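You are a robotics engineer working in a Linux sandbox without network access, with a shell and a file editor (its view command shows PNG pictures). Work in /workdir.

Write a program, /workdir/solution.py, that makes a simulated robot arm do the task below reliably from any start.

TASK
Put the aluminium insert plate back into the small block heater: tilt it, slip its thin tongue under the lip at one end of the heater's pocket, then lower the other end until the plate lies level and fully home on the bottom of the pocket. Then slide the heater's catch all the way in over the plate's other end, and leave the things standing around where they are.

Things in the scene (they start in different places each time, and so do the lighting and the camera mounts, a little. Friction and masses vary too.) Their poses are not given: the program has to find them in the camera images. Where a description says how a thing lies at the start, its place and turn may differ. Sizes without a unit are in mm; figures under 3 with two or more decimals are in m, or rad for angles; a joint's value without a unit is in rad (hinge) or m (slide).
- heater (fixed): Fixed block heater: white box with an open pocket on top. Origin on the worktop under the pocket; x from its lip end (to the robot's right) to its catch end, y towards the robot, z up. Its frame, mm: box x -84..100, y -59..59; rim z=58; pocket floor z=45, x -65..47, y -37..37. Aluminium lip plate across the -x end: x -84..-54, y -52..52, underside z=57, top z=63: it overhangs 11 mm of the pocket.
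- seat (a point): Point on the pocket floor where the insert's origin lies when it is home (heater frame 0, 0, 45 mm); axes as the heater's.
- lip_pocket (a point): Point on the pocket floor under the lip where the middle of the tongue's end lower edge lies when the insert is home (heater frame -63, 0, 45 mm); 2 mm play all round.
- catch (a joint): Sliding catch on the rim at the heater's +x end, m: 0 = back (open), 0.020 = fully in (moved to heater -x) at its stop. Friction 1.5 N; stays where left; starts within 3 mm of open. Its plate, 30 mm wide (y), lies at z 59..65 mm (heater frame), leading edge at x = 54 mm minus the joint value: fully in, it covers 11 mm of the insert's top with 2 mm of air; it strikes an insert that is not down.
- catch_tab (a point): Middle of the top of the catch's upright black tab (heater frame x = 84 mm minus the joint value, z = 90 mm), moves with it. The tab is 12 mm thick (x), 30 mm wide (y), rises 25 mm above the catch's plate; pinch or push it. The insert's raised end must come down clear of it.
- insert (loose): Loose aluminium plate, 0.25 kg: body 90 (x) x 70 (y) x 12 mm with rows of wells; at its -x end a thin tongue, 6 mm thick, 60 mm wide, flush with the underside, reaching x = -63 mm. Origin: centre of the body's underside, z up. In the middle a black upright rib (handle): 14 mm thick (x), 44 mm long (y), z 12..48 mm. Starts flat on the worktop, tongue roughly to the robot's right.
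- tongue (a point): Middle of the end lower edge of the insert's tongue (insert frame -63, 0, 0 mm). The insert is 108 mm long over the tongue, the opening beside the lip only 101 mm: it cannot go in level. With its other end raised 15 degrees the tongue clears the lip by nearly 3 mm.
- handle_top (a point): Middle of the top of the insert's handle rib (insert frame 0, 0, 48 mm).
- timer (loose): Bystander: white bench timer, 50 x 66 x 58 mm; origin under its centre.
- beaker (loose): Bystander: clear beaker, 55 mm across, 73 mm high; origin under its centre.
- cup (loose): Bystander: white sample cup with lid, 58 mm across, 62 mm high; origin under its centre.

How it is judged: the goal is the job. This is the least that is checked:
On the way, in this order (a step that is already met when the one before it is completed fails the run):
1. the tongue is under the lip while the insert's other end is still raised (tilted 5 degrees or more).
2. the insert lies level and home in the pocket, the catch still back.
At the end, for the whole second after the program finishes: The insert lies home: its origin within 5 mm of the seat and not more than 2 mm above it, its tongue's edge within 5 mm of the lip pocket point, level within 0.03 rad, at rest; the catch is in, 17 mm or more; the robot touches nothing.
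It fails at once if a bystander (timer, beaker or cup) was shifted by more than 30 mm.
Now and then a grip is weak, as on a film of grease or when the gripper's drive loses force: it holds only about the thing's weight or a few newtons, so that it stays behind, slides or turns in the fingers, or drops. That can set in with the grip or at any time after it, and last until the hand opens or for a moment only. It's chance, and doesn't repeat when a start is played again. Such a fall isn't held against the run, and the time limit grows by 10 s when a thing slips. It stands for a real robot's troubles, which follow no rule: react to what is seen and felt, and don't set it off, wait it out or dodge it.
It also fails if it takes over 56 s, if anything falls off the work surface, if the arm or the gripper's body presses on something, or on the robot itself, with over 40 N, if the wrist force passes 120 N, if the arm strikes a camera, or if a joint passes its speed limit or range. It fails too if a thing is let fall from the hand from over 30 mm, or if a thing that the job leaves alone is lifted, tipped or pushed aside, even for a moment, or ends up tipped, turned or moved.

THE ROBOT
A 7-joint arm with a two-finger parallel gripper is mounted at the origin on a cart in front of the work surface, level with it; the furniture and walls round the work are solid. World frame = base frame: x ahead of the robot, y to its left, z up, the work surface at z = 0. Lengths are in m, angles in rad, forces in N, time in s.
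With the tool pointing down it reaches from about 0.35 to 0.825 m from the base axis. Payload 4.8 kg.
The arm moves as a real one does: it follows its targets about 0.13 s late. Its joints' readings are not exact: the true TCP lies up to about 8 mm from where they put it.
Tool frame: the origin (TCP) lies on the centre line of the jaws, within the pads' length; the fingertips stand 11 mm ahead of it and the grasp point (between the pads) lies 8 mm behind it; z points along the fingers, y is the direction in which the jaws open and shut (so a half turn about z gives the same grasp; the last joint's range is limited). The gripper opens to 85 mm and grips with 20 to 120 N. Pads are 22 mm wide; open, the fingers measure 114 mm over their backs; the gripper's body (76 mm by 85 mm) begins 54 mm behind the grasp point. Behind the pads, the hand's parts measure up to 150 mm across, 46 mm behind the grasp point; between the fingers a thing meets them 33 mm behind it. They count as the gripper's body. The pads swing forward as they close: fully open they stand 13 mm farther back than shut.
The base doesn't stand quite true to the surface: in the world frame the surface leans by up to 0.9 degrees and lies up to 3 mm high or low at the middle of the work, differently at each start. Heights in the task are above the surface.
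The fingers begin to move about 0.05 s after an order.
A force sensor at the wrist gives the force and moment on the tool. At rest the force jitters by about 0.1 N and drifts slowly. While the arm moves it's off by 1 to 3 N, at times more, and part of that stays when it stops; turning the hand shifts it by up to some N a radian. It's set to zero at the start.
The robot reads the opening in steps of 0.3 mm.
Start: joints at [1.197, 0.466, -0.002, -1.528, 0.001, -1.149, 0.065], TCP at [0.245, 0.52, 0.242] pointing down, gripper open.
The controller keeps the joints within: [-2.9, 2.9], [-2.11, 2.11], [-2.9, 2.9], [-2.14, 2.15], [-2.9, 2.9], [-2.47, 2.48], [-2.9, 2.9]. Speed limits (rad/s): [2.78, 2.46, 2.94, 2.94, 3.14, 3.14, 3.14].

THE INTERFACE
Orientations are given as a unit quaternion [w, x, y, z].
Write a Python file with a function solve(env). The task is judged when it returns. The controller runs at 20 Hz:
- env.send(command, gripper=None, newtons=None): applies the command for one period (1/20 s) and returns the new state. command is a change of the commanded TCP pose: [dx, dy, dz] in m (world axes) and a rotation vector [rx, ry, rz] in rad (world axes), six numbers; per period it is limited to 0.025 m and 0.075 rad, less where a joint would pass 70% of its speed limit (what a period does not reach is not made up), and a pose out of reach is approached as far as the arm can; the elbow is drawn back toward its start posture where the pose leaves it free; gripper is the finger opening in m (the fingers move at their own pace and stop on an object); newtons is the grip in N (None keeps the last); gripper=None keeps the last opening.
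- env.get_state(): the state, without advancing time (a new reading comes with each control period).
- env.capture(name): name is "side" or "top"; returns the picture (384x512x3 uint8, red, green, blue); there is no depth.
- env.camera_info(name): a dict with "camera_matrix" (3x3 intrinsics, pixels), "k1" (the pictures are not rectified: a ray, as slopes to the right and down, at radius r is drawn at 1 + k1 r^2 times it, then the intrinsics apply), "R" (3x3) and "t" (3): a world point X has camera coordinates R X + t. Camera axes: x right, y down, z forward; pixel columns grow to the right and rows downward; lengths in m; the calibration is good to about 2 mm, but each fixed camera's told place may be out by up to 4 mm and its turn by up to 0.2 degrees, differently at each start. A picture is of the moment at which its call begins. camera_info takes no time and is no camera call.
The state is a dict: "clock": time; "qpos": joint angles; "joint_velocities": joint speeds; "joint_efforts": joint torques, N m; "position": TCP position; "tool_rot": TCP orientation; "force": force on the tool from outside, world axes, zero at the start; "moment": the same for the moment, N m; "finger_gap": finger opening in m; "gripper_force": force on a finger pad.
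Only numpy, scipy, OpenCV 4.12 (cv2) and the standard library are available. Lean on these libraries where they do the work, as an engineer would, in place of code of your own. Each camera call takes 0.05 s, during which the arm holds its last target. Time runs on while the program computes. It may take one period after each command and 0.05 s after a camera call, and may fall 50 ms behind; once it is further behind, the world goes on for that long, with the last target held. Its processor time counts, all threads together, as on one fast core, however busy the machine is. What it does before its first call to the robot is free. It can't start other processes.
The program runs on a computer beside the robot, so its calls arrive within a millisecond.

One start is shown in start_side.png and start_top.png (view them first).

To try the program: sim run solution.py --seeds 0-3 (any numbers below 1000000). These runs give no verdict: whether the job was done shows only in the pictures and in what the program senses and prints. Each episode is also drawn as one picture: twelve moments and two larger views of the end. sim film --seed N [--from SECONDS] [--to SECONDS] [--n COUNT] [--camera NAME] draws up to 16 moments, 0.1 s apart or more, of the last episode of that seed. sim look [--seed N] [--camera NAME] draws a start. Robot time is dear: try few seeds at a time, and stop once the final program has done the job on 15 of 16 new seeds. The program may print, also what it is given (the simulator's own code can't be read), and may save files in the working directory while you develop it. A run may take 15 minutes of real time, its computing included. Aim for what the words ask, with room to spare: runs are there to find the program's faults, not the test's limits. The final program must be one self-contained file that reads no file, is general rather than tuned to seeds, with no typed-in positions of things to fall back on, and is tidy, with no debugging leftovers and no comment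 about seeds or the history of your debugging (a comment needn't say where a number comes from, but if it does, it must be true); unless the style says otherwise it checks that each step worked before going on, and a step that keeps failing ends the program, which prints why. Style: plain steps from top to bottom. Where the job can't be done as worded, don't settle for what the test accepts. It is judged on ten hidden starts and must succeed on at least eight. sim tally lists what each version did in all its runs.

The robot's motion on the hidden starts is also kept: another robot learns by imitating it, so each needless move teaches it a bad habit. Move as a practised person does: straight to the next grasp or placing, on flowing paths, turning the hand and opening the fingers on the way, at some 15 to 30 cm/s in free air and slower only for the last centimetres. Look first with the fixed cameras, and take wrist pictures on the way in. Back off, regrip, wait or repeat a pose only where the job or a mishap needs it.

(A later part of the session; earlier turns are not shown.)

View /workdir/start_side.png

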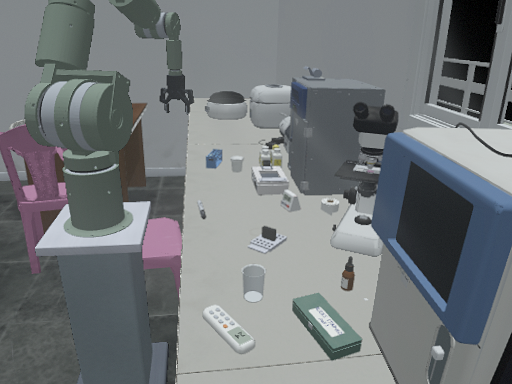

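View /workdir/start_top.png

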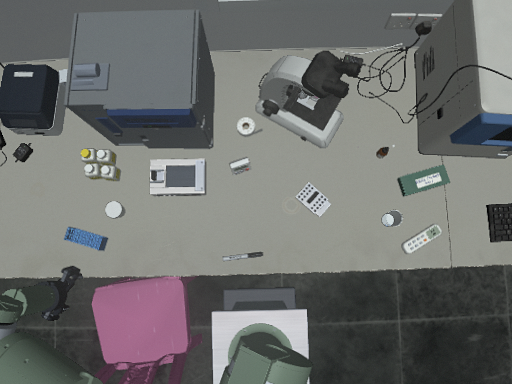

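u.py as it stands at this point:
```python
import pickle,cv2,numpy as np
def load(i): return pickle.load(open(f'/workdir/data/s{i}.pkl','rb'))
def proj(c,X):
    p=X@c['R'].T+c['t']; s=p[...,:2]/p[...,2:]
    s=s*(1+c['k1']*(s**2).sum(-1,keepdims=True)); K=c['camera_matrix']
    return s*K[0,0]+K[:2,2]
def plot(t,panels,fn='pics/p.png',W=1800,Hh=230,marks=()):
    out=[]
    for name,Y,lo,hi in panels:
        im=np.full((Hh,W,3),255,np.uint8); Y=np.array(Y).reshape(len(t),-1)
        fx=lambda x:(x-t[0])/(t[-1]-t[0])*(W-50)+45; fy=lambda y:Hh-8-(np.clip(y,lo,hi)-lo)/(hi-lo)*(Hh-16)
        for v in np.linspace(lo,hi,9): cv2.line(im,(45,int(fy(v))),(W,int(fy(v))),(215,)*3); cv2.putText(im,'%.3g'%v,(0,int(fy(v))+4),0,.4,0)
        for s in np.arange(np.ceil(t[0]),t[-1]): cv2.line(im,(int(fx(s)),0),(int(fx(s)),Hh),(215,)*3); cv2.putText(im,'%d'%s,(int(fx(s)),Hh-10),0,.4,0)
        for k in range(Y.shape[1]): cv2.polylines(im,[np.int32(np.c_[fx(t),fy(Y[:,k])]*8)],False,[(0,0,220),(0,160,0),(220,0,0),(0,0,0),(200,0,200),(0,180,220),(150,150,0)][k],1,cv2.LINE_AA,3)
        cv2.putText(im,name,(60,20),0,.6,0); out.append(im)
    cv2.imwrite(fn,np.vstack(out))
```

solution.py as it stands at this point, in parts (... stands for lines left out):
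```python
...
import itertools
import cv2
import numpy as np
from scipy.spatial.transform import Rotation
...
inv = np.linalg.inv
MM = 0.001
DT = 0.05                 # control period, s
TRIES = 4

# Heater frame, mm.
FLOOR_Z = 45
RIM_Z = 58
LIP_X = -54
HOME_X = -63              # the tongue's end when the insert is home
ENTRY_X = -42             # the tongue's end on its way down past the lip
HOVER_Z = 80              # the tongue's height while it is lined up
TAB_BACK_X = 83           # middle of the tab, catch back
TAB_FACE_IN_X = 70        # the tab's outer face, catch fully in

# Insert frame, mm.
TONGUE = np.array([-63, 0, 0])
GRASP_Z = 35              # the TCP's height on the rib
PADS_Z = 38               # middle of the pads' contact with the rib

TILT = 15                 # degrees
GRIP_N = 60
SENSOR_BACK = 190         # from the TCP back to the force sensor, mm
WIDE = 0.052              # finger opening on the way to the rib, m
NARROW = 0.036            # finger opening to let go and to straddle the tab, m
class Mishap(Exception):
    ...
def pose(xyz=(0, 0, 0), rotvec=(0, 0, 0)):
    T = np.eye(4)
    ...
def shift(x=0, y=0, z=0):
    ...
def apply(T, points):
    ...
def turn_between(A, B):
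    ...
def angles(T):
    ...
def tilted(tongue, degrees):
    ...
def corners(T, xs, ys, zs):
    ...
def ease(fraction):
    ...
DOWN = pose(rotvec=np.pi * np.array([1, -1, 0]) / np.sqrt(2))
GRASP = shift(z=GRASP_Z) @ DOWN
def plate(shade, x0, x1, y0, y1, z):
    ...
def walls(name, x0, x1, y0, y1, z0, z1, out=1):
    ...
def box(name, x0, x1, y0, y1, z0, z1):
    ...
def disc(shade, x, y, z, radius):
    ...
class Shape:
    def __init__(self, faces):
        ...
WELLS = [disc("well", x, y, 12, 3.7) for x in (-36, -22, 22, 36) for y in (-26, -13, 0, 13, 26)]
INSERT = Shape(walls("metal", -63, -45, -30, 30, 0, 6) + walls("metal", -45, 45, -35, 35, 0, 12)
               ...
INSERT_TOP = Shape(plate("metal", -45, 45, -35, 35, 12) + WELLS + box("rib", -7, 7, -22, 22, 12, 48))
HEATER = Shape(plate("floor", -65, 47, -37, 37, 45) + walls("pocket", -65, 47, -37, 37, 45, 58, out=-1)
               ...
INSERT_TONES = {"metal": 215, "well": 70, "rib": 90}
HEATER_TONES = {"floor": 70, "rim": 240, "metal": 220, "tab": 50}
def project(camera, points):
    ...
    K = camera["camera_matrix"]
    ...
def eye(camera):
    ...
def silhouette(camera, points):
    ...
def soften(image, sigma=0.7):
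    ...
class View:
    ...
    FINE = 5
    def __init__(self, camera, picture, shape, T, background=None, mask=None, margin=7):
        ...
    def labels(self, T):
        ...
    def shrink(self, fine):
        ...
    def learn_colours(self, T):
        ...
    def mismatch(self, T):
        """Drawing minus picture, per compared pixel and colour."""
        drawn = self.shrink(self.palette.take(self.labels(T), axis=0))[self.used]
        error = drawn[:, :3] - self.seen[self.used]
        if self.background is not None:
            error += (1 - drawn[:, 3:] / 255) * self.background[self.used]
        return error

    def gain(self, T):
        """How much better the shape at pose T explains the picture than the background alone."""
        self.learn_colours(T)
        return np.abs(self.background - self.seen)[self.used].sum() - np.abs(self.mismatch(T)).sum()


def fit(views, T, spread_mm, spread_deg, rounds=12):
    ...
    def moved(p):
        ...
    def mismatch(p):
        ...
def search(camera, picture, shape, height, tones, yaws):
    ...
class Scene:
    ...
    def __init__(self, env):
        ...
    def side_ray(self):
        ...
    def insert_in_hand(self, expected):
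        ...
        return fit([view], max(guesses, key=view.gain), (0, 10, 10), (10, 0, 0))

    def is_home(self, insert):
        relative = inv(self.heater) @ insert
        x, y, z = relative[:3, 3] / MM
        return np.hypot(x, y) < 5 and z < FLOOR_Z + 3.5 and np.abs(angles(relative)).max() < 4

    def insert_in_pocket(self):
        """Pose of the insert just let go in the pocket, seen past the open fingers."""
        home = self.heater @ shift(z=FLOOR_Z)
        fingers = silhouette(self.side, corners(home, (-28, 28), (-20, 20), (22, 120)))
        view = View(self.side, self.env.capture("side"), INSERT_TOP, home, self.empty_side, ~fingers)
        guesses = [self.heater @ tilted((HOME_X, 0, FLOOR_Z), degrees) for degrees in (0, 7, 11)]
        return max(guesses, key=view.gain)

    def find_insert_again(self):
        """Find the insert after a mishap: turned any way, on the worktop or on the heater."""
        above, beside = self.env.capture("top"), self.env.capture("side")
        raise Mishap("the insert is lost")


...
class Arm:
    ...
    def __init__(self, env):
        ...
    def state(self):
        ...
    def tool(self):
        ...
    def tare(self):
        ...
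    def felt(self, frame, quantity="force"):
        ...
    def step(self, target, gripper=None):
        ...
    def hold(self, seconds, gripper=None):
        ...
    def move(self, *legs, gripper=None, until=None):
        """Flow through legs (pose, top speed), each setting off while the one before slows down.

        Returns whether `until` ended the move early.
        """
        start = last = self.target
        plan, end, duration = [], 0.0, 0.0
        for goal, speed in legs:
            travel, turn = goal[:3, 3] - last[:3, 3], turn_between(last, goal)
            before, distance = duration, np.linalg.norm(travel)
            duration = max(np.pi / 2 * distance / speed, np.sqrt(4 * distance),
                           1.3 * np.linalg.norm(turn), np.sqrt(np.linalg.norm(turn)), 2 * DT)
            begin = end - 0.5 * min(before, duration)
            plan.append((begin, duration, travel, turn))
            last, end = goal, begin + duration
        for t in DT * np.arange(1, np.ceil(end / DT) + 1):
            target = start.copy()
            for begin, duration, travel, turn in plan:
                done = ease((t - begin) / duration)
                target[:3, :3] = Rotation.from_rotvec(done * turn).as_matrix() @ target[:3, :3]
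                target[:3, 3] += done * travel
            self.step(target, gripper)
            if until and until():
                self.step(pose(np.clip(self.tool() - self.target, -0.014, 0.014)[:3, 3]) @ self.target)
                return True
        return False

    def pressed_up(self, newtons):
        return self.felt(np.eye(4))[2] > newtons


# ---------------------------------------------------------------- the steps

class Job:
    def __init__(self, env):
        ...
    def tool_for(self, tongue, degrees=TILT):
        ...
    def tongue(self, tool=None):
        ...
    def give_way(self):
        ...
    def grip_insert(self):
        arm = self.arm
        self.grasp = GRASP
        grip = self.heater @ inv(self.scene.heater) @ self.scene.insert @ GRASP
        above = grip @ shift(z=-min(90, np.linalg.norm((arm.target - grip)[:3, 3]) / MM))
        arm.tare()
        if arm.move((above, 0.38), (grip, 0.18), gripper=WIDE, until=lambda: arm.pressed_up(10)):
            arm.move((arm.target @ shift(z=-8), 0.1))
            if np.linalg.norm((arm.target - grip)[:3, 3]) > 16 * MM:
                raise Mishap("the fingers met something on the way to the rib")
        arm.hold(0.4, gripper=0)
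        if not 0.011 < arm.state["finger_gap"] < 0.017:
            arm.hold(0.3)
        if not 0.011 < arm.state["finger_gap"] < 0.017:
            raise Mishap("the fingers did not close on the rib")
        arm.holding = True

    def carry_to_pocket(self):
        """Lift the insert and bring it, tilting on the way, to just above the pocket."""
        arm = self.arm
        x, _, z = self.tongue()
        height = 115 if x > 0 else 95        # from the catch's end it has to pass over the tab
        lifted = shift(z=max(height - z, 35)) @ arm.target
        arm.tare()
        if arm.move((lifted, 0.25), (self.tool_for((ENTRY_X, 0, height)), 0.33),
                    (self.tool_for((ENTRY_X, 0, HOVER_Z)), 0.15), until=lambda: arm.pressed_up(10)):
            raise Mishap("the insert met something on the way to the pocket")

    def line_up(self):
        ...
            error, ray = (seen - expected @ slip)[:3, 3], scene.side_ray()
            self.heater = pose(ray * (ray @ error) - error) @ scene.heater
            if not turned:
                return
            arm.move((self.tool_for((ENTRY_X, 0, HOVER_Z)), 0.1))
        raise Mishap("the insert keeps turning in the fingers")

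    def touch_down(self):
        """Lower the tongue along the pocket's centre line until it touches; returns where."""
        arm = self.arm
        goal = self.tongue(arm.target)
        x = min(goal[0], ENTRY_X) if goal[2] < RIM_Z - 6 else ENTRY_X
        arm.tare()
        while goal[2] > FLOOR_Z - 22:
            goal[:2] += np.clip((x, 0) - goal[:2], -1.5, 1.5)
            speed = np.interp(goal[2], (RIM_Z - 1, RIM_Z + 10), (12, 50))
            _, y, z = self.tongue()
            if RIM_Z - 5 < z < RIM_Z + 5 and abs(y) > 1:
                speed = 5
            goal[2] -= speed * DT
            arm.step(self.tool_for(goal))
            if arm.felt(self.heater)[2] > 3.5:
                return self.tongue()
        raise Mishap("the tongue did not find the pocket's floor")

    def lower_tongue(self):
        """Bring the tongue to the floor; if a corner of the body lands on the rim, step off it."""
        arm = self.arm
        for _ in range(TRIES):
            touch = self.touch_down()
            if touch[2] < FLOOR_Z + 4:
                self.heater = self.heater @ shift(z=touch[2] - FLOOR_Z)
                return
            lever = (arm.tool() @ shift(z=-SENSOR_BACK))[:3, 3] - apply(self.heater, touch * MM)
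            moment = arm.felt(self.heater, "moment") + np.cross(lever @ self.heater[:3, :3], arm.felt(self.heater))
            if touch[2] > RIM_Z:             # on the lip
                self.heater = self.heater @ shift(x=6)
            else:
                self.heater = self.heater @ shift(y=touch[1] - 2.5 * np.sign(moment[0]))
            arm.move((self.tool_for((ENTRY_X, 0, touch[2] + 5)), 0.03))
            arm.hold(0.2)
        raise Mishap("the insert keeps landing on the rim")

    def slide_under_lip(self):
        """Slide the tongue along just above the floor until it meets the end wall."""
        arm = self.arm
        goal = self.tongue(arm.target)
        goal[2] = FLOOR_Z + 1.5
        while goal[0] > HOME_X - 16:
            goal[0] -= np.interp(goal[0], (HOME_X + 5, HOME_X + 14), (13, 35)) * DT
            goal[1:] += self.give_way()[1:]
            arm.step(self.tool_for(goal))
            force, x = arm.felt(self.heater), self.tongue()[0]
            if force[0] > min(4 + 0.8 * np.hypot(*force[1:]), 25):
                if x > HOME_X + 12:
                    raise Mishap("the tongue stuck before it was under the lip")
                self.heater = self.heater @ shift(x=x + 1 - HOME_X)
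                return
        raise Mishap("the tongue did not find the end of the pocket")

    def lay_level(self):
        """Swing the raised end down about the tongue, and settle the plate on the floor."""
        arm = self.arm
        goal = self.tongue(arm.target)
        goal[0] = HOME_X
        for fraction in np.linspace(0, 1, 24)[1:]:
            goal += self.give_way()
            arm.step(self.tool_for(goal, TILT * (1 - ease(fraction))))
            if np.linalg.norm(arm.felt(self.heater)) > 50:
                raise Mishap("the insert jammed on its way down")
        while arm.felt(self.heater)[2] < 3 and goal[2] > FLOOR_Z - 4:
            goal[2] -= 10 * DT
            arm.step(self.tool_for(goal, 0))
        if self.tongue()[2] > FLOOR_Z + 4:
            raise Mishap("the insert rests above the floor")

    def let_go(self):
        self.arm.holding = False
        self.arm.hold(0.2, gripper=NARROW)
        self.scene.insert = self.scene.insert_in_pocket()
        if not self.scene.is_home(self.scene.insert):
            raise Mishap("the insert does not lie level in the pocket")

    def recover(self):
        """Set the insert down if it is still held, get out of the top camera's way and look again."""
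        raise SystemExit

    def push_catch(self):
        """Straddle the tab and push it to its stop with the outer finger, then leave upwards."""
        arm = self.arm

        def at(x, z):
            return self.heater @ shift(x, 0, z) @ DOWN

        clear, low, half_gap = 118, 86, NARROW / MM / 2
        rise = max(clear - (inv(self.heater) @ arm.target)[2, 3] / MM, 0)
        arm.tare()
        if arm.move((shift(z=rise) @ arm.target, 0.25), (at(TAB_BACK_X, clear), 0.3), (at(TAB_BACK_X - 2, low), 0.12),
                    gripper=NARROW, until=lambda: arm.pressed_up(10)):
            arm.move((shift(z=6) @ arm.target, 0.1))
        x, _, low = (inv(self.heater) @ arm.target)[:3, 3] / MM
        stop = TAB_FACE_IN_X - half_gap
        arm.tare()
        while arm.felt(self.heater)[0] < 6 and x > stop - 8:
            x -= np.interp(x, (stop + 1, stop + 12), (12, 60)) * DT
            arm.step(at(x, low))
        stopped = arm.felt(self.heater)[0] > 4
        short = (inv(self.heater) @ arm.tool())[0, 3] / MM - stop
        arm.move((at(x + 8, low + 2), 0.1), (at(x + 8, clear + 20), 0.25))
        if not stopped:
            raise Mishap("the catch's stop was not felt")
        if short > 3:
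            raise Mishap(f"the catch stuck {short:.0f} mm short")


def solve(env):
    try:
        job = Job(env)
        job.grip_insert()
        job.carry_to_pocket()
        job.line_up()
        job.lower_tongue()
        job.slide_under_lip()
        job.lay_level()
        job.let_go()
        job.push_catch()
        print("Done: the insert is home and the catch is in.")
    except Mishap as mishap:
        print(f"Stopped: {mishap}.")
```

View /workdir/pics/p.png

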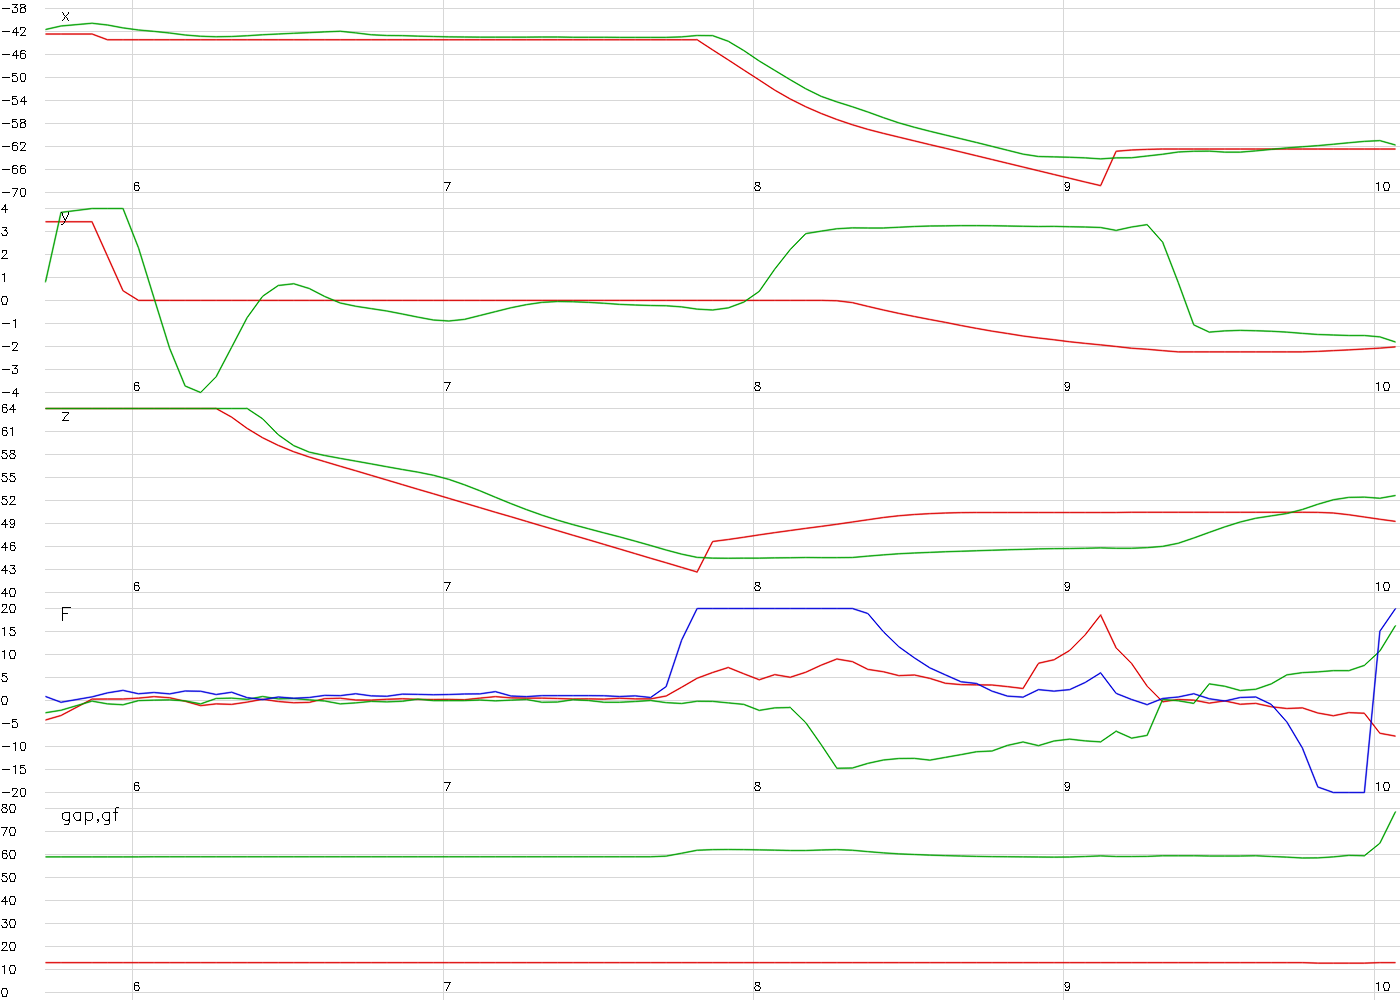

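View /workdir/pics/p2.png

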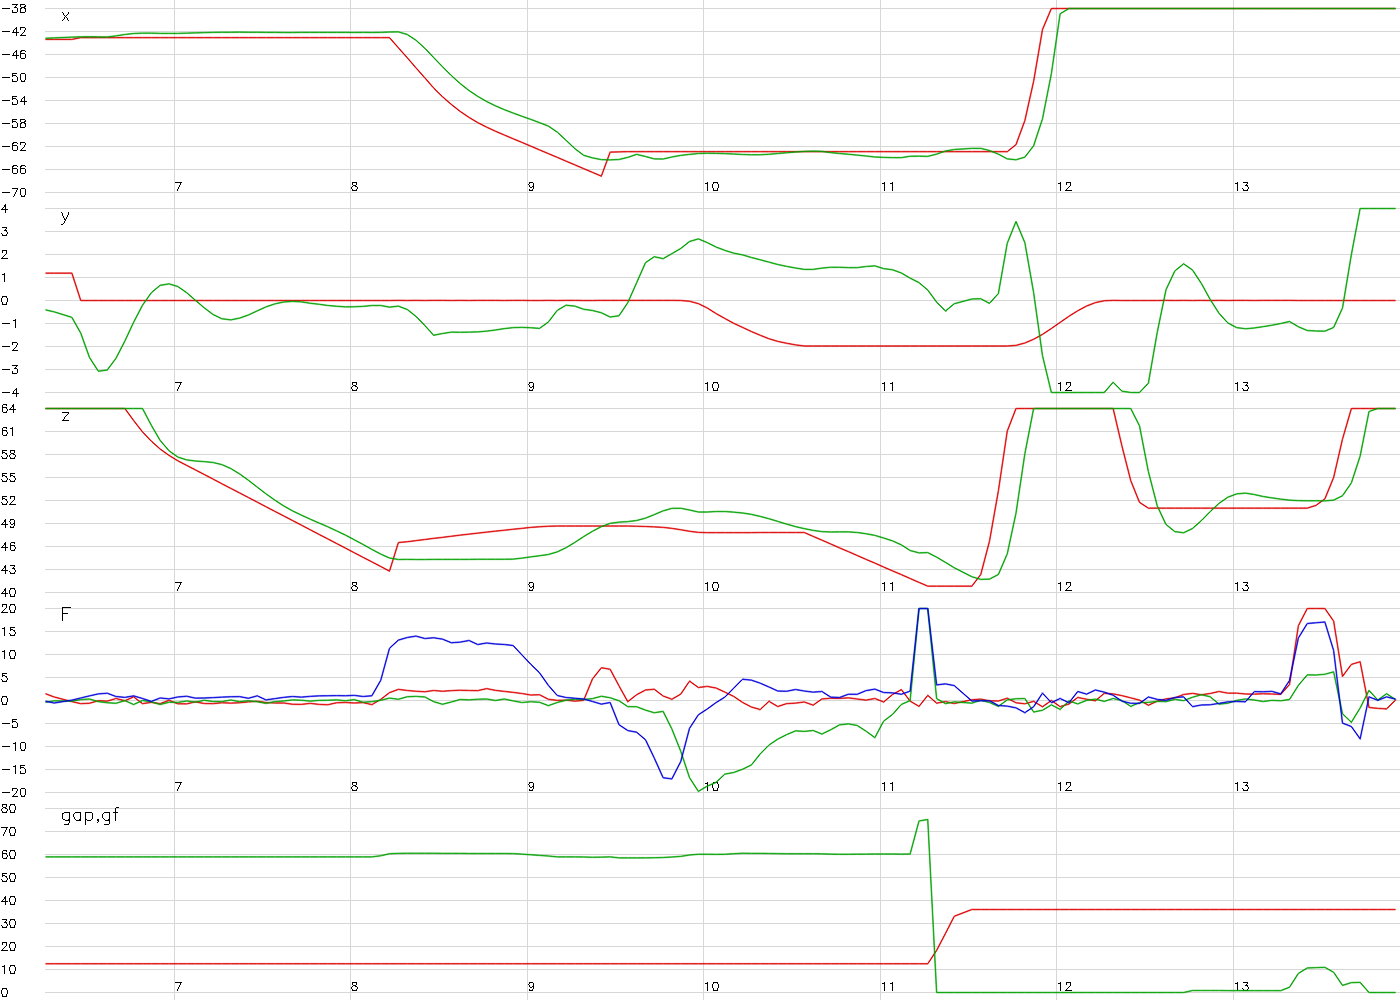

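```bash
cd /workdir; cat > kin.py <<'E'
from u import *
from solution import *
import glob
from scipy.optimize import least_squares
np.set_printoptions(precision=4,suppress=True,linewidth=200)
def tool(s): return pose(s['position'],Rotation.from_quat(s['tool_rot'],scalar_first=True).as_rotvec())
if __name__=='__main__':
    S=[l[2] for f in glob.glob('data/r*.pkl') for l in pickle.load(open(f,'rb'))['log']][::3]
    Q=np.array([s['qpos'] for s in S]); T=np.array([tool(s) for s in S]); print(Q.min(0),Q.max(0))
    best=[]
    for sg in itertools.product((1,-1),repeat=6):
        ax=np.array([(0,0,1),(0,1,0)]*4)[:7]*np.r_[1,sg][:,None]
        R=np.eye(3)[None]; Rs=[]
        for j in range(7): R=R@Rotation.from_rotvec(Q[:,j:j+1]*ax[j]).as_matrix(); Rs.append(R)
        E=R.transpose(0,2,1)@T[:,:3,:3]; best.append((E.std(0).sum(),sg,E.mean(0),Rs))
    best.sort(key=lambda b:b[0])
    for b in best[:2]:
        print(b[:3]); Rs=b[3]
        A=np.concatenate([Rs[0],Rs[1][:,:,[0,2]],Rs[2][:,:,:2],Rs[3][:,:,[0,2]],Rs[4][:,:,:2],Rs[5][:,:,[0,2]],Rs[6][:,:,:2]],2).reshape(-1,15); x=np.linalg.lstsq(A,T[:,:3,3].ravel(),rcond=None)[0]
        print(x,np.abs(A@x-T[:,:3,3].ravel()).max())
E
python3 kin.py
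```

```text
[-0.7745  0.2135 -0.471  -2.0068 -0.0542 -1.1487 -0.7039] [ 1.1974  0.8702  0.1886 -1.3962  0.4024 -0.6357  1.0762]
(np.float64(8.21755241043801e-15), (1, 1, -1, 1, -1, 1), array([[-1., -0.,  0.],
       [ 0., -1., -0.],
       [-0., -0.,  1.]]))
[ 0.      0.1096  0.3471 -0.      0.4634 -0.     -0.0833 -0.      0.4012 -0.     -0.0638 -0.      0.3546  0.      0.    ] 8.326672684688674e-16
(np.float64(0.5980627370101241), (-1, 1, 1, 1, 1, 1), array([[-0.9999,  0.0001, -0.0015],
       [ 0.0002, -0.9559,  0.1803],
       [-0.0015,  0.1803,  0.9558]]))
[ 0.9595  0.0442 -0.0772 -0.8302 -0.2256  0.4089 -0.0484  0.3138  0.0218  0.0612 -0.0304 -0.0758 -0.3503  0.0029 -0.0063] 0.0577247676787703
```

```bash
cd /workdir; cat > kin2.py <<'E'
from kin import *
AX=np.array([(0,0,1),(0,1,0),(0,0,1),(0,-1,0),(0,0,1),(0,-1,0),(0,0,1)],float)
LK=np.array([(0,.1096,.3471),(0,0,.4634),(0,-.0833,0),(0,0,.4012),(0,-.0638,0),(0,0,.3546),(0,0,0)])
def fk(q):
    R=np.eye(3);p=np.zeros(3);a=[];o=[]
    for M,ax,l in zip(Rotation.from_rotvec(AX*q[:,None]).as_matrix(),AX,LK):
        R=R@M;a.append(R@ax);o.append(p);p=p+R@l
    T=np.eye(4);T[:3,:3]=R@np.diag([-1,-1,1]);T[:3,3]=p
    return T,np.vstack([np.cross(a,p-np.array(o)).T,np.array(a).T])
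def cmds(L,q0,k):
    q=q0.copy();out=[]
    for l in L:
        T,J=fk(q);G=T.copy();G[:3,3]+=l[1][:3];G[:3,:3]=Rotation.from_rotvec(l[1][3:]).as_matrix()@T[:3,:3]
        q=q+k*(np.eye(7)-np.linalg.pinv(J)@J)@(q0-q)
        for i in range(3):
            T,J=fk(q);q=q+np.linalg.pinv(J)@np.r_[(G-T)[:3,3],turn_between(T,G)]
        out.append(q)
    return np.array(out)
if __name__=='__main__':
    D=pickle.load(open('data/r517_152.pkl','rb'));L=D['log'];q0=D['pics'][0][3]['qpos']
    Q=np.array([l[2]['qpos'] for l in L]);t=np.array([l[2]['clock'] for l in L])
    lag=lambda C:np.array([np.interp(t-.105,t,c) for c in C.T]).T
    r=least_squares(lambda k:(lag(cmds(L,q0,k[0]))-Q).ravel(),[.02]);print(r.x,np.abs(r.fun).max())
    C=cmds(L,q0,r.x[0]);E=lag(C)-Q;V=np.array([l[2]['joint_velocities'] for l in L]);m=t<14
    plot(t[m],[('j%d'%(j+1),np.c_[E[:,j]*1e3,V[:,j]*100,np.gradient(lag(C)[:,j],t)*100][m],-8,8) for j in range(7)],Hh=170)
E
python3 kin2.py
```

View /workdir/pics/p.png

```text
[0.1085] 0.2681566012794905
```

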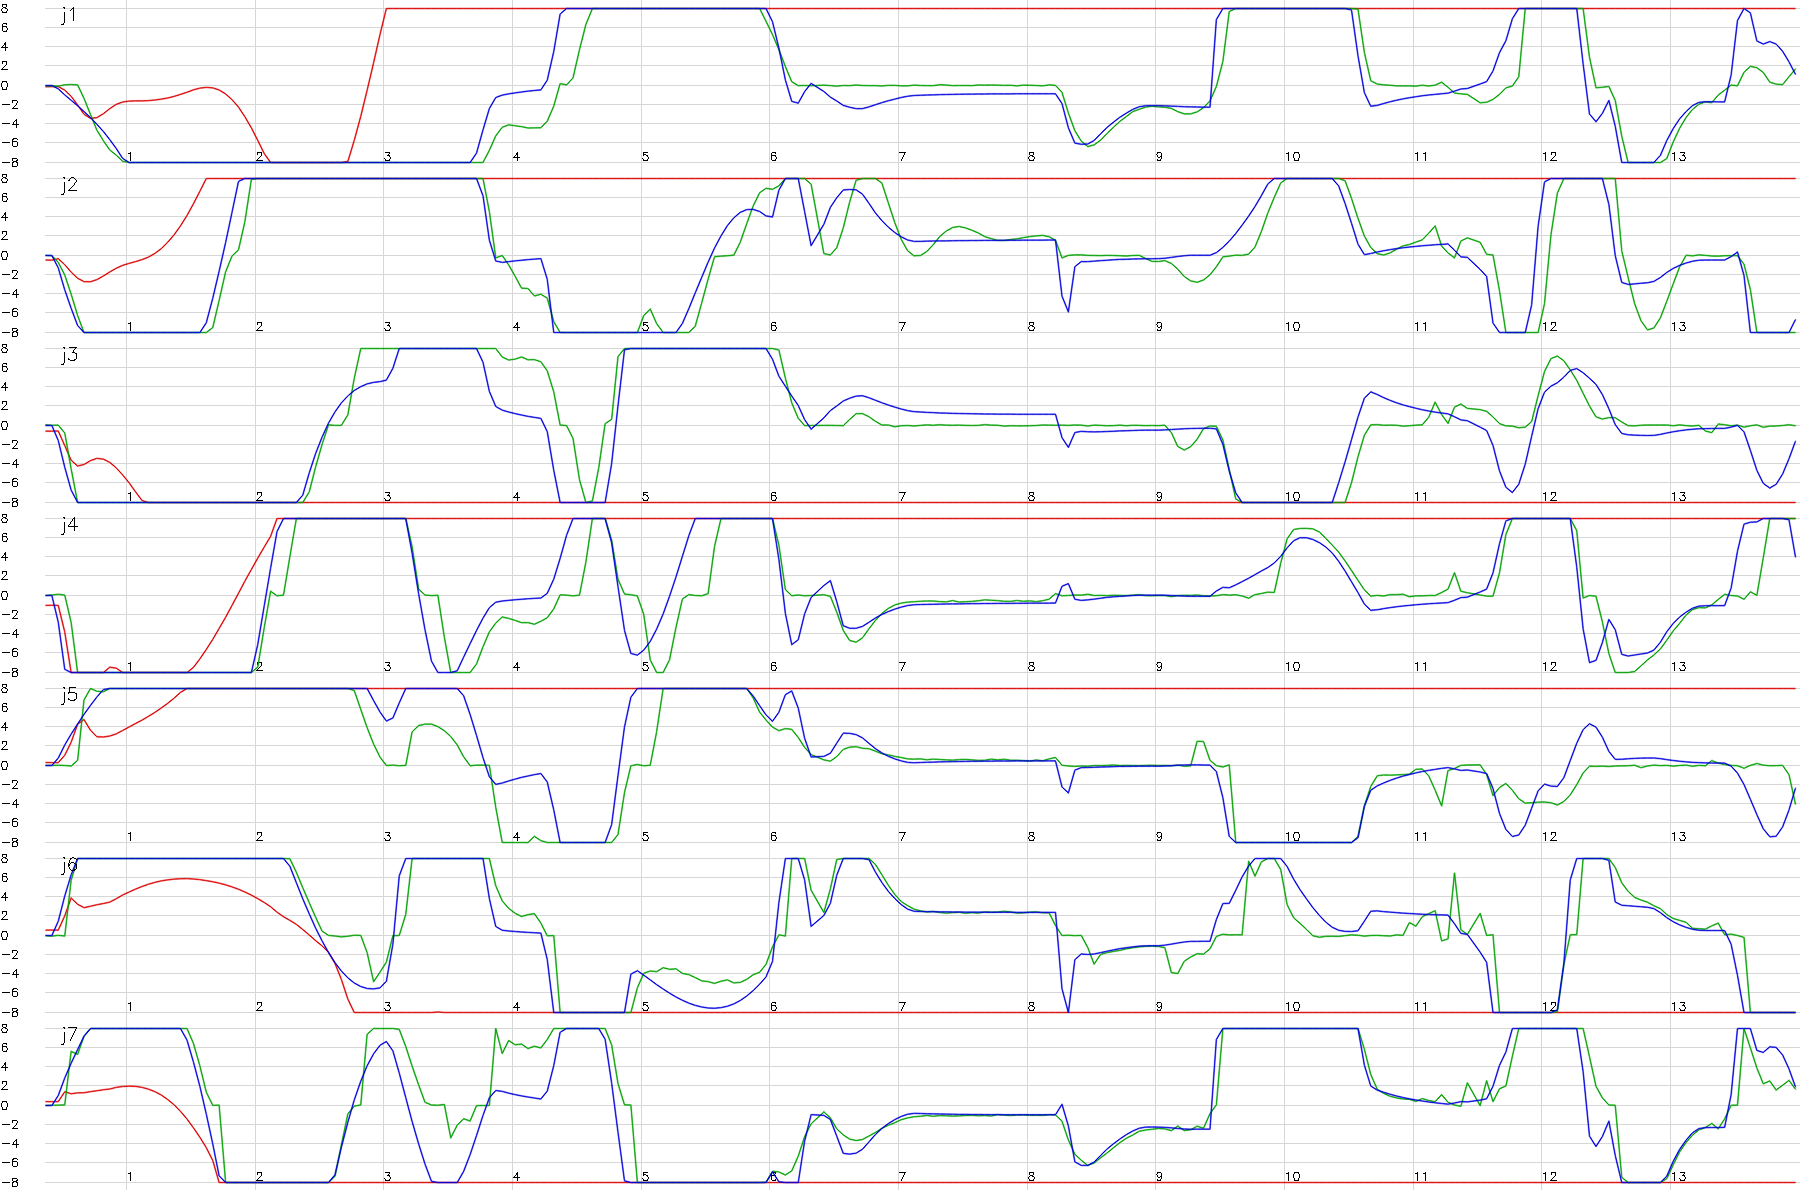

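```bash
cd /workdir; cat > ed.py <<'E'
import re
class Ed:
    def __init__(s): s.t=open('solution.py').read()
    def sub(s,a,b):
        assert s.t.count(a)==1,(a,s.t.count(a)); s.t=s.t.replace(a,b)
    def meth(s,name,new):
        m=re.search(r'    def %s\(.*?\n(?=\n    def |\n\n\S|\n    @)'%name,s.t,re.S); assert m,name
        s.t=s.t[:m.start()]+new.lstrip('\n')+s.t[m.end()+(0 if new else 1):]
    def save(s):
        open('solution.py','w').write(s.t); open('dev.py','w').write(s.t+open('devtail.py').read())
E
python3 - <<'E'
from ed import *
e=Ed()
e.meth('give_way','')
e.sub("GRASP_Z = 35 ","GRASP_Z = 36 ")
e.sub("HOME_X = -63 ","END_X = -65               # the pocket's end wall under the lip\nHOME_X = -63 ")
e.sub("LIP_X = -54\n","")
e.meth('find_insert_again','''
    def find_insert_again(self, last):
        """Find the insert near the point where it was last, on the worktop or on the heater, maybe leaning."""
        above, beside = self.env.capture("top"), self.env.capture("side")

        # Its rib is the small dark blob around which the top picture has changed most.
        grey = cv2.cvtColor(above, cv2.COLOR_RGB2GRAY)
        dark = (grey < 0.6 * np.percentile(grey, 75)).astype(np.uint8)
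        dark = cv2.morphologyEx(dark, cv2.MORPH_OPEN, np.ones((3, 3), np.uint8))
        changed = (cv2.absdiff(above, self.empty_top).max(2) > 20) & (grey > np.percentile(grey, 60))
        changed = cv2.blur(changed.astype(np.float32), (23, 23))
        blobs = [blob for blob in cv2.findContours(dark, cv2.RETR_LIST, cv2.CHAIN_APPROX_NONE)[0]
                 if 15 < -cv2.contourArea(blob, oriented=True) < 200
                 and np.linalg.norm(blob.mean((0, 1)) - project(self.top, last)) < 60]
        if not blobs:
            raise Mishap("the insert is not to be seen")
        blob = max(blobs, key=lambda blob: changed[blob[:, 0, 1], blob[:, 0, 0]].mean())
        du, dv, u, v = cv2.fitLine(blob, cv2.DIST_L2, 0, 0.01, 0.01).ravel()
        slopes = cv2.undistortPoints(np.array([[u, v]]), self.top["camera_matrix"], np.r_[self.top["k1"], 0, 0, 0])
        ray, along = np.r_[slopes.ravel(), 1] @ self.top["R"], np.r_[du, dv, 0] @ self.top["R"]

        def guess(rib_height, yaw, lean):
            rib = eye(self.top) + ray * (rib_height * MM - eye(self.top)[2]) / ray[2]
            return (pose(rib, (0, 0, np.arctan2(along[1], along[0]) + np.radians(yaw)))
                    @ pose(rotvec=np.radians([*lean, 0])) @ shift(z=-32))

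        views = [View(self.top, above, INSERT, guess(65, 90, (0, 0)), self.empty_top, margin=14),
                 View(self.side, beside, INSERT, guess(65, 90, (0, 0)), self.empty_side, margin=22)]

        def gain(T):
            return sum(view.gain(T) for view in views)

        leans = [(0, 0), (0, -12), (0, 12), (0, -30), (0, 30), (-15, 0), (15, 0), (-35, 0), (35, 0)]
        fits = []
        for yaw in (-90, 90):
            guesses = sorted((guess(height, yaw, lean) for height in range(32, 110, 12) for lean in leans), key=gain)
            fits += [fit(views, T, (10, 10, 10), (15, 15, 15)) for T in guesses[-2:]]
        self.insert = max(fits, key=gain)
        if self.insert[2, 2] < np.cos(np.radians(42)) or views[0].contrast(self.insert, "metal", "well") < 0.3:
            raise Mishap("the insert does not lie rib up")
        if abs(angles(inv(self.heater) @ self.insert)[2]) > 110:
            raise Mishap("the insert lies turned beyond the wrist's range")
''')
e.sub('''    def gain(self, T):''','''    def contrast(self, T, light, dark):
        """By what share one shade looks darker than another, with the shape at pose T."""
        self.learn_colours(T)
        light, dark = (self.palette[self.shape.shades.index(shade), :3].mean() for shade in (light, dark))
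        return 1 - dark / max(light, 1)

    def gain(self, T):''')
e.meth('is_home','')
e.meth('insert_in_pocket','''
    def insert_lies_level(self):
        """Whether the insert just let go, seen past the open fingers, looks level rather than propped on the rim."""
        home = self.heater @ shift(z=FLOOR_Z)
        fingers = silhouette(self.side, corners(home, (-28, 28), (-20, 20), (22, 120)))
        view = View(self.side, self.env.capture("side"), INSERT_TOP, home, self.empty_side, ~fingers)

        def gain(degrees):
            return max(view.gain(self.heater @ tilted((HOME_X - 1, y, FLOOR_Z), degrees)) for y in (-2, 0, 2))

        return max((0, 7, 11, 15), key=gain) == 0

    def tongue_is_in_pocket(self):
        """Whether the insert was last seen lying square in the pocket with its tongue on the floor."""
        relative = inv(self.heater) @ self.insert
        x, y, z = apply(relative, TONGUE * MM) / MM
        roll, _, yaw = angles(relative)
        return END_X - 3 < x < ENTRY_X + 12 and abs(y) < 4 and abs(z - FLOOR_Z) < 4 and max(abs(roll), abs(yaw)) < 5

    def insert_is_home(self):
        return self.tongue_is_in_pocket() and abs(angles(inv(self.heater) @ self.insert)[1]) < 3.5
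''')
e.meth('touch_down','''
    def touch_down(self):
        """Lower the tongue along the pocket's centre line until it touches; returns where."""
        arm = self.arm
        goal = self.tongue(arm.target)
        arm.tare()
        for tick in itertools.count(1):
            goal[:2] += np.clip(0.3 * ((ENTRY_X, 0) - goal[:2]), -0.8, 0.8)
            speed = min(15 * tick, np.interp(goal[2], (FLOOR_Z + 2, RIM_Z - 3, RIM_Z + 10), (9, 14, 50)))
            _, y, z = self.tongue()
            if RIM_Z - 5 < z < RIM_Z + 3 and abs(y) > 1:     # the arm is still off line at the rim
                speed = 5
            goal[2] -= speed * DT
            arm.step(self.tool_for(goal))
            if arm.felt(self.heater)[2] > 3.5:
                return self.tongue()
            if goal[2] < FLOOR_Z - 25:
                raise Mishap("the tongue did not find the pocket's floor")
''')
e.sub('''                self.heater = self.heater @ shift(z=touch[2] - FLOOR_Z)
''','''                # A small error lies along the side camera's line of sight; the rest is slip in the fingers.
                error, ray = max(touch[2] - FLOOR_Z, -3), self.scene.side_ray()
                self.heater = shift(*ray * error / ray[2]) @ self.heater
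                self.grasp = shift(z=touch[2] - FLOOR_Z - error) @ self.grasp
''')
e.meth('slide_under_lip','''
    def slide_under_lip(self):
        """Slide the tongue along the floor until it meets the end wall."""
        arm = self.arm
        x = self.tongue(arm.target)[0]
        while x > END_X - 14:
            x -= np.interp(x, (HOME_X + 3, HOME_X + 12), (14, 30)) * DT
            arm.step(self.tool_for((x, 0, FLOOR_Z + 0.5)))
            force = arm.felt(self.heater)
            if force[0] > min(4 + 0.6 * np.abs(force[1:]).sum(), 25):     # more than friction explains
                reached = self.tongue()[0]
                if reached > END_X + 11:
                    raise Mishap("the tongue stuck before it was under the lip")
                self.heater = self.heater @ shift(x=reached - END_X - 1)  # tilted, its upper edge leads
                return
        raise Mishap("the tongue did not find the end of the pocket")
''')
e.meth('lay_level','''
    def lay_level(self):
        """Swing the raised end down, with the tongue kept on the floor and against the end wall.

        The plate settles the last degree by itself: pressed flat on the floor it would jar the wrist.
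        """
        arm = self.arm
        for done in ease(np.linspace(0, 1, 29)[1:]):
            arm.step(self.tool_for((END_X - 0.5, 0, FLOOR_Z + 0.5), TILT - (TILT - 1) * done))
            if np.linalg.norm(arm.felt(self.heater)) > 45:
                arm.halt()
                if done < 0.9:
                    raise Mishap("the insert jammed on its way down")
                return
''')
e.meth('let_go','''
    def let_go(self):
        self.arm.hold(DT)
        self.arm.release()
        if not self.scene.insert_lies_level():
            raise Mishap("the insert does not lie level in the pocket")
''')
e.sub('''                self.step(pose(np.clip(self.tool() - self.target, -0.014, 0.014)[:3, 3]) @ self.target)
''','''                self.halt()
''')
e.sub('''    def pressed_up(''','''    def halt(self):
        """Take back the lead that the target has over the arm."""
        self.step(pose(np.clip((self.tool() - self.target)[:3, 3], -0.014, 0.014)) @ self.target)

    def release(self):
        self.holding = False
        self.hold(0.2, gripper=NARROW)

    def pressed_up(''')
e.meth('recover','''
    def recover(self):
        """Set the insert down if it is still held, and find out where it lies."""
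        arm, scene = self.arm, self.scene
        place = arm.tool()[:3, 3]
        offset = place - apply(scene.insert, GRASP[:3, 3])
        if arm.state["finger_gap"] < 0.009 and np.hypot(*offset[:2]) < 0.02 and 0.015 < offset[2] < 0.06:
            arm.release()                    # it stayed behind, right under the fingers
            return
        if arm.holding:
            arm.holding = False
            while np.linalg.norm(arm.felt(self.heater)) < 5 and arm.state["finger_gap"] > 0.009 and arm.target[2, 3] > 0.03:
                arm.step(shift(z=-20 * DT) @ arm.target)
            arm.halt()
        arm.release()

        bearing = np.arctan2(place[1], place[0])
        bearing += -0.8 if bearing > 0.15 else 0.8
        aside = self.heater @ DOWN           # out of the top camera's way
        aside[:3, 3] = 0.46 * np.cos(bearing), 0.46 * np.sin(bearing), 0.22
        arm.move((arm.target @ shift(z=-70), 0.25), (aside, 0.38), gripper=WIDE)
        scene.find_insert_again(place)
''')
e.sub('''    def slide_under_lip(self):''','''    def tilt_in_place(self):
        """Raise the other end of an insert gripped again with its tongue already on the pocket's floor."""
        arm = self.arm
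        seen = apply(inv(self.scene.heater) @ self.scene.insert, TONGUE * MM) / MM
        self.heater = self.heater @ shift(*self.tongue() - (seen[0], seen[1], FLOOR_Z))
        arm.move((self.tool_for((seen[0], 0, FLOOR_Z + 0.5)), 0.02))

    def slide_under_lip(self):''')
e.sub('''        arm.hold(0.4, gripper=0)
''','''        arm.tare()
        arm.hold(0.4, gripper=0)
''')
e.sub("clear, low, half_gap = 118, 86,","clear, low, half_gap = 118, 88,")
e.sub("(stop + 1, stop + 12), (12, 60)","(stop + 2, stop + 13), (10, 60)")
e.sub("[0] < 6 and x > stop - 8","[0] < 5 and x > stop - 10")
e.t=e.t[:e.t.index("def solve(env)")]+'''def seat_insert(job):
    job.grip_insert()
    if job.scene.tongue_is_in_pocket():
        job.tilt_in_place()
    else:
        job.carry_to_pocket()
        job.line_up()
        job.lower_tongue()
    job.slide_under_lip()
    job.lay_level()
    job.let_go()


def solve(env):
    try:
        job = Job(env)
        for _ in range(TRIES):
            try:
                seat_insert(job)
                break
            except Mishap as mishap:
                print(f"Mishap: {mishap}.")
                job.recover()
                if job.scene.insert_is_home():
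                    break
        else:
            raise Mishap(f"the insert is not home after {TRIES} tries")
        job.push_catch()
        print("Done: the insert is home and the catch is in.")
    except Mishap as mishap:
        print(f"Stopped: {mishap}.")
'''
e.save()
E
sim run dev.py --seeds 0-5
```

```text
seed 0: ran (29.67 s, 1.57 s of it while the program computed)
  peaks (forces smoothed over 0.04 s; joint_speed as a share of its limit): {'wrist_N': 95.68, 'joint_speed': 0.44}
  printed:
    grip_insert      t=2.8 tongue [431.7 -28.1  -0.5] dH [0. 0. 0.] Fmax 9 grip 0
    carry_to_pocket  t=5.7 tongue [-42.   -4.8  91.7] dH [0. 0. 0.] Fmax 6 grip 59
    line_up          t=5.8 tongue [-39.2   5.8  80.2] dH [-1.  -3.4 -3.4] Fmax 4 grip 59
    touch_down       t=7.8 tongue [-41.5  -0.3  44.3] dH [-1.  -3.4 -3.4] Fmax 9 grip 59
    slide_under_lip  t=9.2 tongue [-64.    2.4  44.3] dH [ 1.1 -3.1 -4.1] Fmax 45 grip 61
    lay_level        t=9.2 tongue [-64.    2.4  44.3] dH [ 1.1 -3.1 -4.1] Fmax 48 grip 63
    Mishap: the insert jammed on its way down.
    recover          t=12.8 tongue [268.7 111.4 188.6] dH [ 1.1 -3.1 -4.1] Fmax 44 grip 0
    grip_insert      t=15.1 tongue [-65.1   1.   50.3] dH [ 1.1 -3.1 -4.1] Fmax 14 grip 0
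    carry_to_pocket  t=15.5 tongue [-61.4   8.4  83.1] dH [ 1.1 -3.1 -4.1] Fmax 15 grip 0
    Mishap: the insert slipped out of the fingers.
    recover          t=15.7 tongue [-58.1   0.9  98.7] dH [ 1.1 -3.1 -4.1] Fmax 7 grip 0
    grip_insert      t=16.8 tongue [-64.2   1.1  50.4] dH [ 1.1 -3.1 -4.1] Fmax 8 grip 0
    carry_to_pocket  t=17.7 tongue [-48.    1.5  91.3] dH [ 1.1 -3.1 -4.1] Fmax 80 grip 58
    line_up          t=18.2 tongue [-41.1  -3.4  81.1] dH [ 0.8 -3.3  0.5] Fmax 2 grip 64
    touch_down       t=19.9 tongue [-41.5  -0.2  46.5] dH [ 0.8 -3.3  0.5] Fmax 9 grip 64
    slide_under_lip  t=21.5 tongue [-64.    2.8  44. ] dH [-1.  -3.9  2. ] Fmax 37 grip 66
    lay_level        t=22.9 tongue [-64.2   0.3  45.3] dH [-1.  -3.9  2. ] Fmax 41 grip 64
    let_go           t=23.2 tongue [-64.8   0.1  45.4] dH [-1.  -3.9  2. ] Fmax 3 grip 0
    push_catch       t=25.9 tongue [-5.7  3.  90.8] dH [-1.  -3.9  2. ] Fmax 14 grip 0
    Done: the insert is home and the catch is in.
    END 432_-172 insert [-1.3 -1.1] yaw 0.1 catch 19.3 ray [ 8.9  1.6 -4.2]
seed 1: ran (18.64 s, 0.19 s of it while the program computed)
  peaks (forces smoothed over 0.04 s; joint_speed as a share of its limit): {'wrist_N': 35.11, 'joint_speed': 0.3}
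  printed:
    grip_insert      t=4.3 tongue [-390.4  219.5    0.4] dH [0. 0. 0.] Fmax 9 grip 0
    carry_to_pocket  t=6.6 tongue [-42.1  -0.6  88.3] dH [0. 0. 0.] Fmax 5 grip 62
    line_up          t=6.8 tongue [-41.   -3.9  85.2] dH [-0.6  1.8 -3.5] Fmax 5 grip 62
    touch_down       t=8.6 tongue [-41.7  -0.5  45.7] dH [-0.6  1.8 -3.5] Fmax 4 grip 62
    slide_under_lip  t=10.5 tongue [-64.    1.4  44.3] dH [-3.9  2.6 -2.8] Fmax 36 grip 63
    lay_level        t=11.9 tongue [-64.8  -0.2  45.7] dH [-3.9  2.6 -2.8] Fmax 39 grip 62
    let_go           t=12.2 tongue [-65.3  -0.4  46. ] dH [-3.9  2.6 -2.8] Fmax 5 grip 0
    push_catch       t=14.9 tongue [-8.   0.2 94.8] dH [-3.9  2.6 -2.8] Fmax 19 grip 0
    Done: the insert is home and the catch is in.
    END 599_193 insert [-1.5 -0.8] yaw 0.5 catch 21.4 ray [ 8.4 -4.1 -3.5]
seed 2: ran (29.03 s, 1.63 s of it while the program computed)
  peaks (forces smoothed over 0.04 s; joint_speed as a share of its limit): {'wrist_N': 109.48, 'joint_speed': 0.4}
  printed:
    grip_insert      t=3.4 tongue [518.9  44.   -0.2] dH [0. 0. 0.] Fmax 5 grip 0
    carry_to_pocket  t=6.7 tongue [-43.6  -3.3  87.7] dH [0. 0. 0.] Fmax 4 grip 61
    line_up          t=6.9 tongue [-37.    1.3  82.5] dH [-3.3  0.8 -5.6] Fmax 3 grip 61
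    touch_down       t=9.0 tongue [-41.5  -0.2  43.3] dH [-3.3  0.8 -5.6] Fmax 7 grip 61
    slide_under_lip  t=10.5 tongue [-64.    2.6  44.1] dH [-0.1  1.4 -7.4] Fmax 45 grip 62
    lay_level        t=10.6 tongue [-63.9   2.4  44.1] dH [-0.1  1.4 -7.4] Fmax 47 grip 65
    Mishap: the insert jammed on its way down.
    recover          t=14.2 tongue [294.3  21.8 191.8] dH [-0.1  1.4 -7.4] Fmax 46 grip 0
    grip_insert      t=16.5 tongue [-65.4   1.4  50.1] dH [-0.1  1.4 -7.4] Fmax 12 grip 0
    carry_to_pocket  t=17.4 tongue [-45.6   1.1  90.5] dH [-0.1  1.4 -7.4] Fmax 180 grip 58
    line_up          t=17.5 tongue [-38.8   4.2  75.8] dH [-2.2  1.6 -3.4] Fmax 12 grip 60
    touch_down       t=19.4 tongue [-41.5  -0.3  46.7] dH [-2.2  1.6 -3.4] Fmax 4 grip 59
    slide_under_lip  t=20.6 tongue [-64.   -0.1  46.2] dH [-3.2  1.  -1.7] Fmax 13 grip 58
    lay_level        t=22.0 tongue [-64.5  -1.9  45. ] dH [-3.2  1.  -1.7] Fmax 19 grip 60
    let_go           t=22.3 tongue [-66.3  -2.6  45.3] dH [-3.2  1.  -1.7] Fmax 7 grip 0
    push_catch       t=24.8 tongue [-1.6 -1.2 94.3] dH [-3.2  1.  -1.7] Fmax 12 grip 0
    Done: the insert is home and the catch is in.
    END 391_-291 insert [-2.2 -2.6] yaw -0.1 catch 19.3 ray [ 8.6  1.6 -4.8]
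seed 3: ran (21.12 s, 1.22 s of it while the program computed)
  peaks (forces smoothed over 0.04 s; joint_speed as a share of its limit): {'wrist_N': 43.26, 'joint_speed': 0.3}
  printed:
    grip_insert      t=4.2 tongue [-366.7  106.3    0.1] dH [0. 0. 0.] Fmax 5 grip 0
    carry_to_pocket  t=6.2 tongue [-42.   -0.6  87.3] dH [0. 0. 0.] Fmax 4 grip 59
    line_up          t=6.4 tongue [-41.9  -0.5  79. ] dH [ 0.3 -1.3  1.4] Fmax 1 grip 59
    touch_down       t=8.3 tongue [-41.   -0.3  44.4] dH [ 0.3 -1.3  1.4] Fmax 9 grip 59
    slide_under_lip  t=9.8 tongue [-64.   -2.7  44.6] dH [ 1.9 -1.6  0.8] Fmax 43 grip 60
    lay_level        t=9.9 tongue [-64.1  -2.7  44.6] dH [ 1.9 -1.6  0.8] Fmax 48 grip 63
    Mishap: the insert jammed on its way down.
    recover          t=13.2 tongue [-444.6  141.1  184.3] dH [ 1.9 -1.6  0.8] Fmax 24 grip 0
    push_catch       t=17.6 tongue [-7.2  1.  93.1] dH [ 1.9 -1.6  0.8] Fmax 13 grip 0
    Done: the insert is home and the catch is in.
    END 517_152 insert [-1.6 -2.3] yaw 0.3 catch 21.9 ray [ 9.2 -1.9 -3.4]
seed 4: ran (40.71 s, 3.26 s of it while the program computed)
  peaks (forces smoothed over 0.04 s; joint_speed as a share of its limit): {'wrist_N': 80.12, 'joint_speed': 0.41}
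  printed:
    grip_insert      t=2.9 tongue [408.   83.   -0.1] dH [0. 0. 0.] Fmax 8 grip 0
    carry_to_pocket  t=5.7 tongue [-42.5  -4.1  91.9] dH [0. 0. 0.] Fmax 3 grip 61
    line_up          t=5.9 tongue [-40.2   2.6  77.6] dH [ 0.  -1.2 -0.2] Fmax 2 grip 61
    touch_down       t=7.6 tongue [-41.6  -0.2  46.3] dH [ 0.  -1.2 -0.2] Fmax 4 grip 61
    slide_under_lip  t=9.1 tongue [-64.    2.8  44.4] dH [-1.1 -1.4  1.1] Fmax 44 grip 62
    lay_level        t=9.2 tongue [-64.    2.7  44.3] dH [-1.1 -1.4  1.1] Fmax 51 grip 64
    Mishap: the insert jammed on its way down.
    recover          t=12.9 tongue [278.5 143.5 183.3] dH [-1.1 -1.4  1.1] Fmax 42 grip 0
    grip_insert      t=15.3 tongue [-65.3   1.3  51. ] dH [-1.1 -1.4  1.1] Fmax 12 grip 0
    carry_to_pocket  t=16.2 tongue [-46.    0.8  91.7] dH [-1.1 -1.4  1.1] Fmax 113 grip 58
    line_up          t=16.3 tongue [-45.2   2.5  79.6] dH [1.4 0.2 2.8] Fmax 8 grip 62
    touch_down       t=17.7 tongue [-41.2  -0.3  49.9] dH [1.4 0.2 2.8] Fmax 7 grip 61
    touch_down       t=19.2 tongue [-41.3  -0.5  50.3] dH [ 1.4 -2.7  2.8] Fmax 14 grip 61
    touch_down       t=21.1 tongue [-41.3  -3.7  54.8] dH [ 1.4 -0.6  2.8] Fmax 6 grip 61
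    touch_down       t=23.1 tongue [-42.3  -2.   54.8] dH [ 1.4 -1.8  2.8] Fmax 6 grip 61
    Mishap: the insert keeps landing on the rim.
    recover          t=28.3 tongue [293.7 158.  181.7] dH [ 1.4 -1.3  2.8] Fmax 19 grip 0
    grip_insert      t=30.7 tongue [-38.2  -1.6  45.2] dH [ 1.4 -1.3  2.8] Fmax 6 grip 0
    slide_under_lip  t=32.5 tongue [-64.   -0.2  46.4] dH [-1.8 -1.6  3. ] Fmax 9 grip 59
    lay_level        t=33.9 tongue [-64.9  -2.5  47.6] dH [-1.8 -1.6  3. ] Fmax 18 grip 59
    let_go           t=34.2 tongue [-65.6  -4.   47. ] dH [-1.8 -1.6  3. ] Fmax 10 grip 0
    push_catch       t=36.9 tongue [-3.5  4.  91.6] dH [-1.8 -1.6  3. ] Fmax 16 grip 0
    Done: the insert is home and the catch is in.
    END 475_-184 insert [-1.4 -2.2] yaw -0.0 catch 19.1 ray [ 8.8  0.9 -4.6]
seed 5: ran (21.36 s, 1.41 s of it while the program computed)
  peaks (forces smoothed over 0.04 s; joint_speed as a share of its limit): {'wrist_N': 47.71, 'joint_speed': 0.42}
  printed:
    grip_insert      t=4.0 tongue [-164.8  -99.9   -0.2] dH [0. 0. 0.] Fmax 7 grip 0
    carry_to_pocket  t=5.3 tongue [-44.3  -4.3  95.4] dH [0. 0. 0.] Fmax 5 grip 63
    line_up          t=5.5 tongue [-43.1  -2.6  83.1] dH [0.2 1.2 0.5] Fmax 1 grip 63
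    touch_down       t=5.8 tongue [-42.1  -1.5  71.3] dH [0.2 1.2 0.5] Fmax 4 grip 63
    touch_down       t=8.8 tongue [-41.5  -0.3  45.1] dH [6.2 1.2 0.5] Fmax 8 grip 63
    slide_under_lip  t=10.8 tongue [-64.   -2.1  43.7] dH [-0.9  1.2  0.6] Fmax 48 grip 64
    lay_level        t=10.9 tongue [-64.1  -2.   43.7] dH [-0.9  1.2  0.6] Fmax 53 grip 67
    Mishap: the insert jammed on its way down.
    recover          t=14.5 tongue [203.8 260.6 183.8] dH [-0.9  1.2  0.6] Fmax 29 grip 0
    push_catch       t=18.2 tongue [-7.7  2.5 92.5] dH [-0.9  1.2  0.6] Fmax 12 grip 0
    Done: the insert is home and the catch is in.
    END 514_60 insert [-2.  -1.9] yaw 0.2 catch 21.9 ray [ 9.4 -0.  -3.5]
seed 0 drawn, picture: /workdir/pics/film_25_0.png
seed 1 drawn, picture: /workdir/pics/film_25_1.png
seed 2 drawn, picture: /workdir/pics/film_25_2.png
seed 3 drawn, picture: /workdir/pics/film_25_3.png
seed 4 drawn, picture: /workdir/pics/film_25_4.png
seed 5 drawn, picture: /workdir/pics/film_25_5.png
6 run
```

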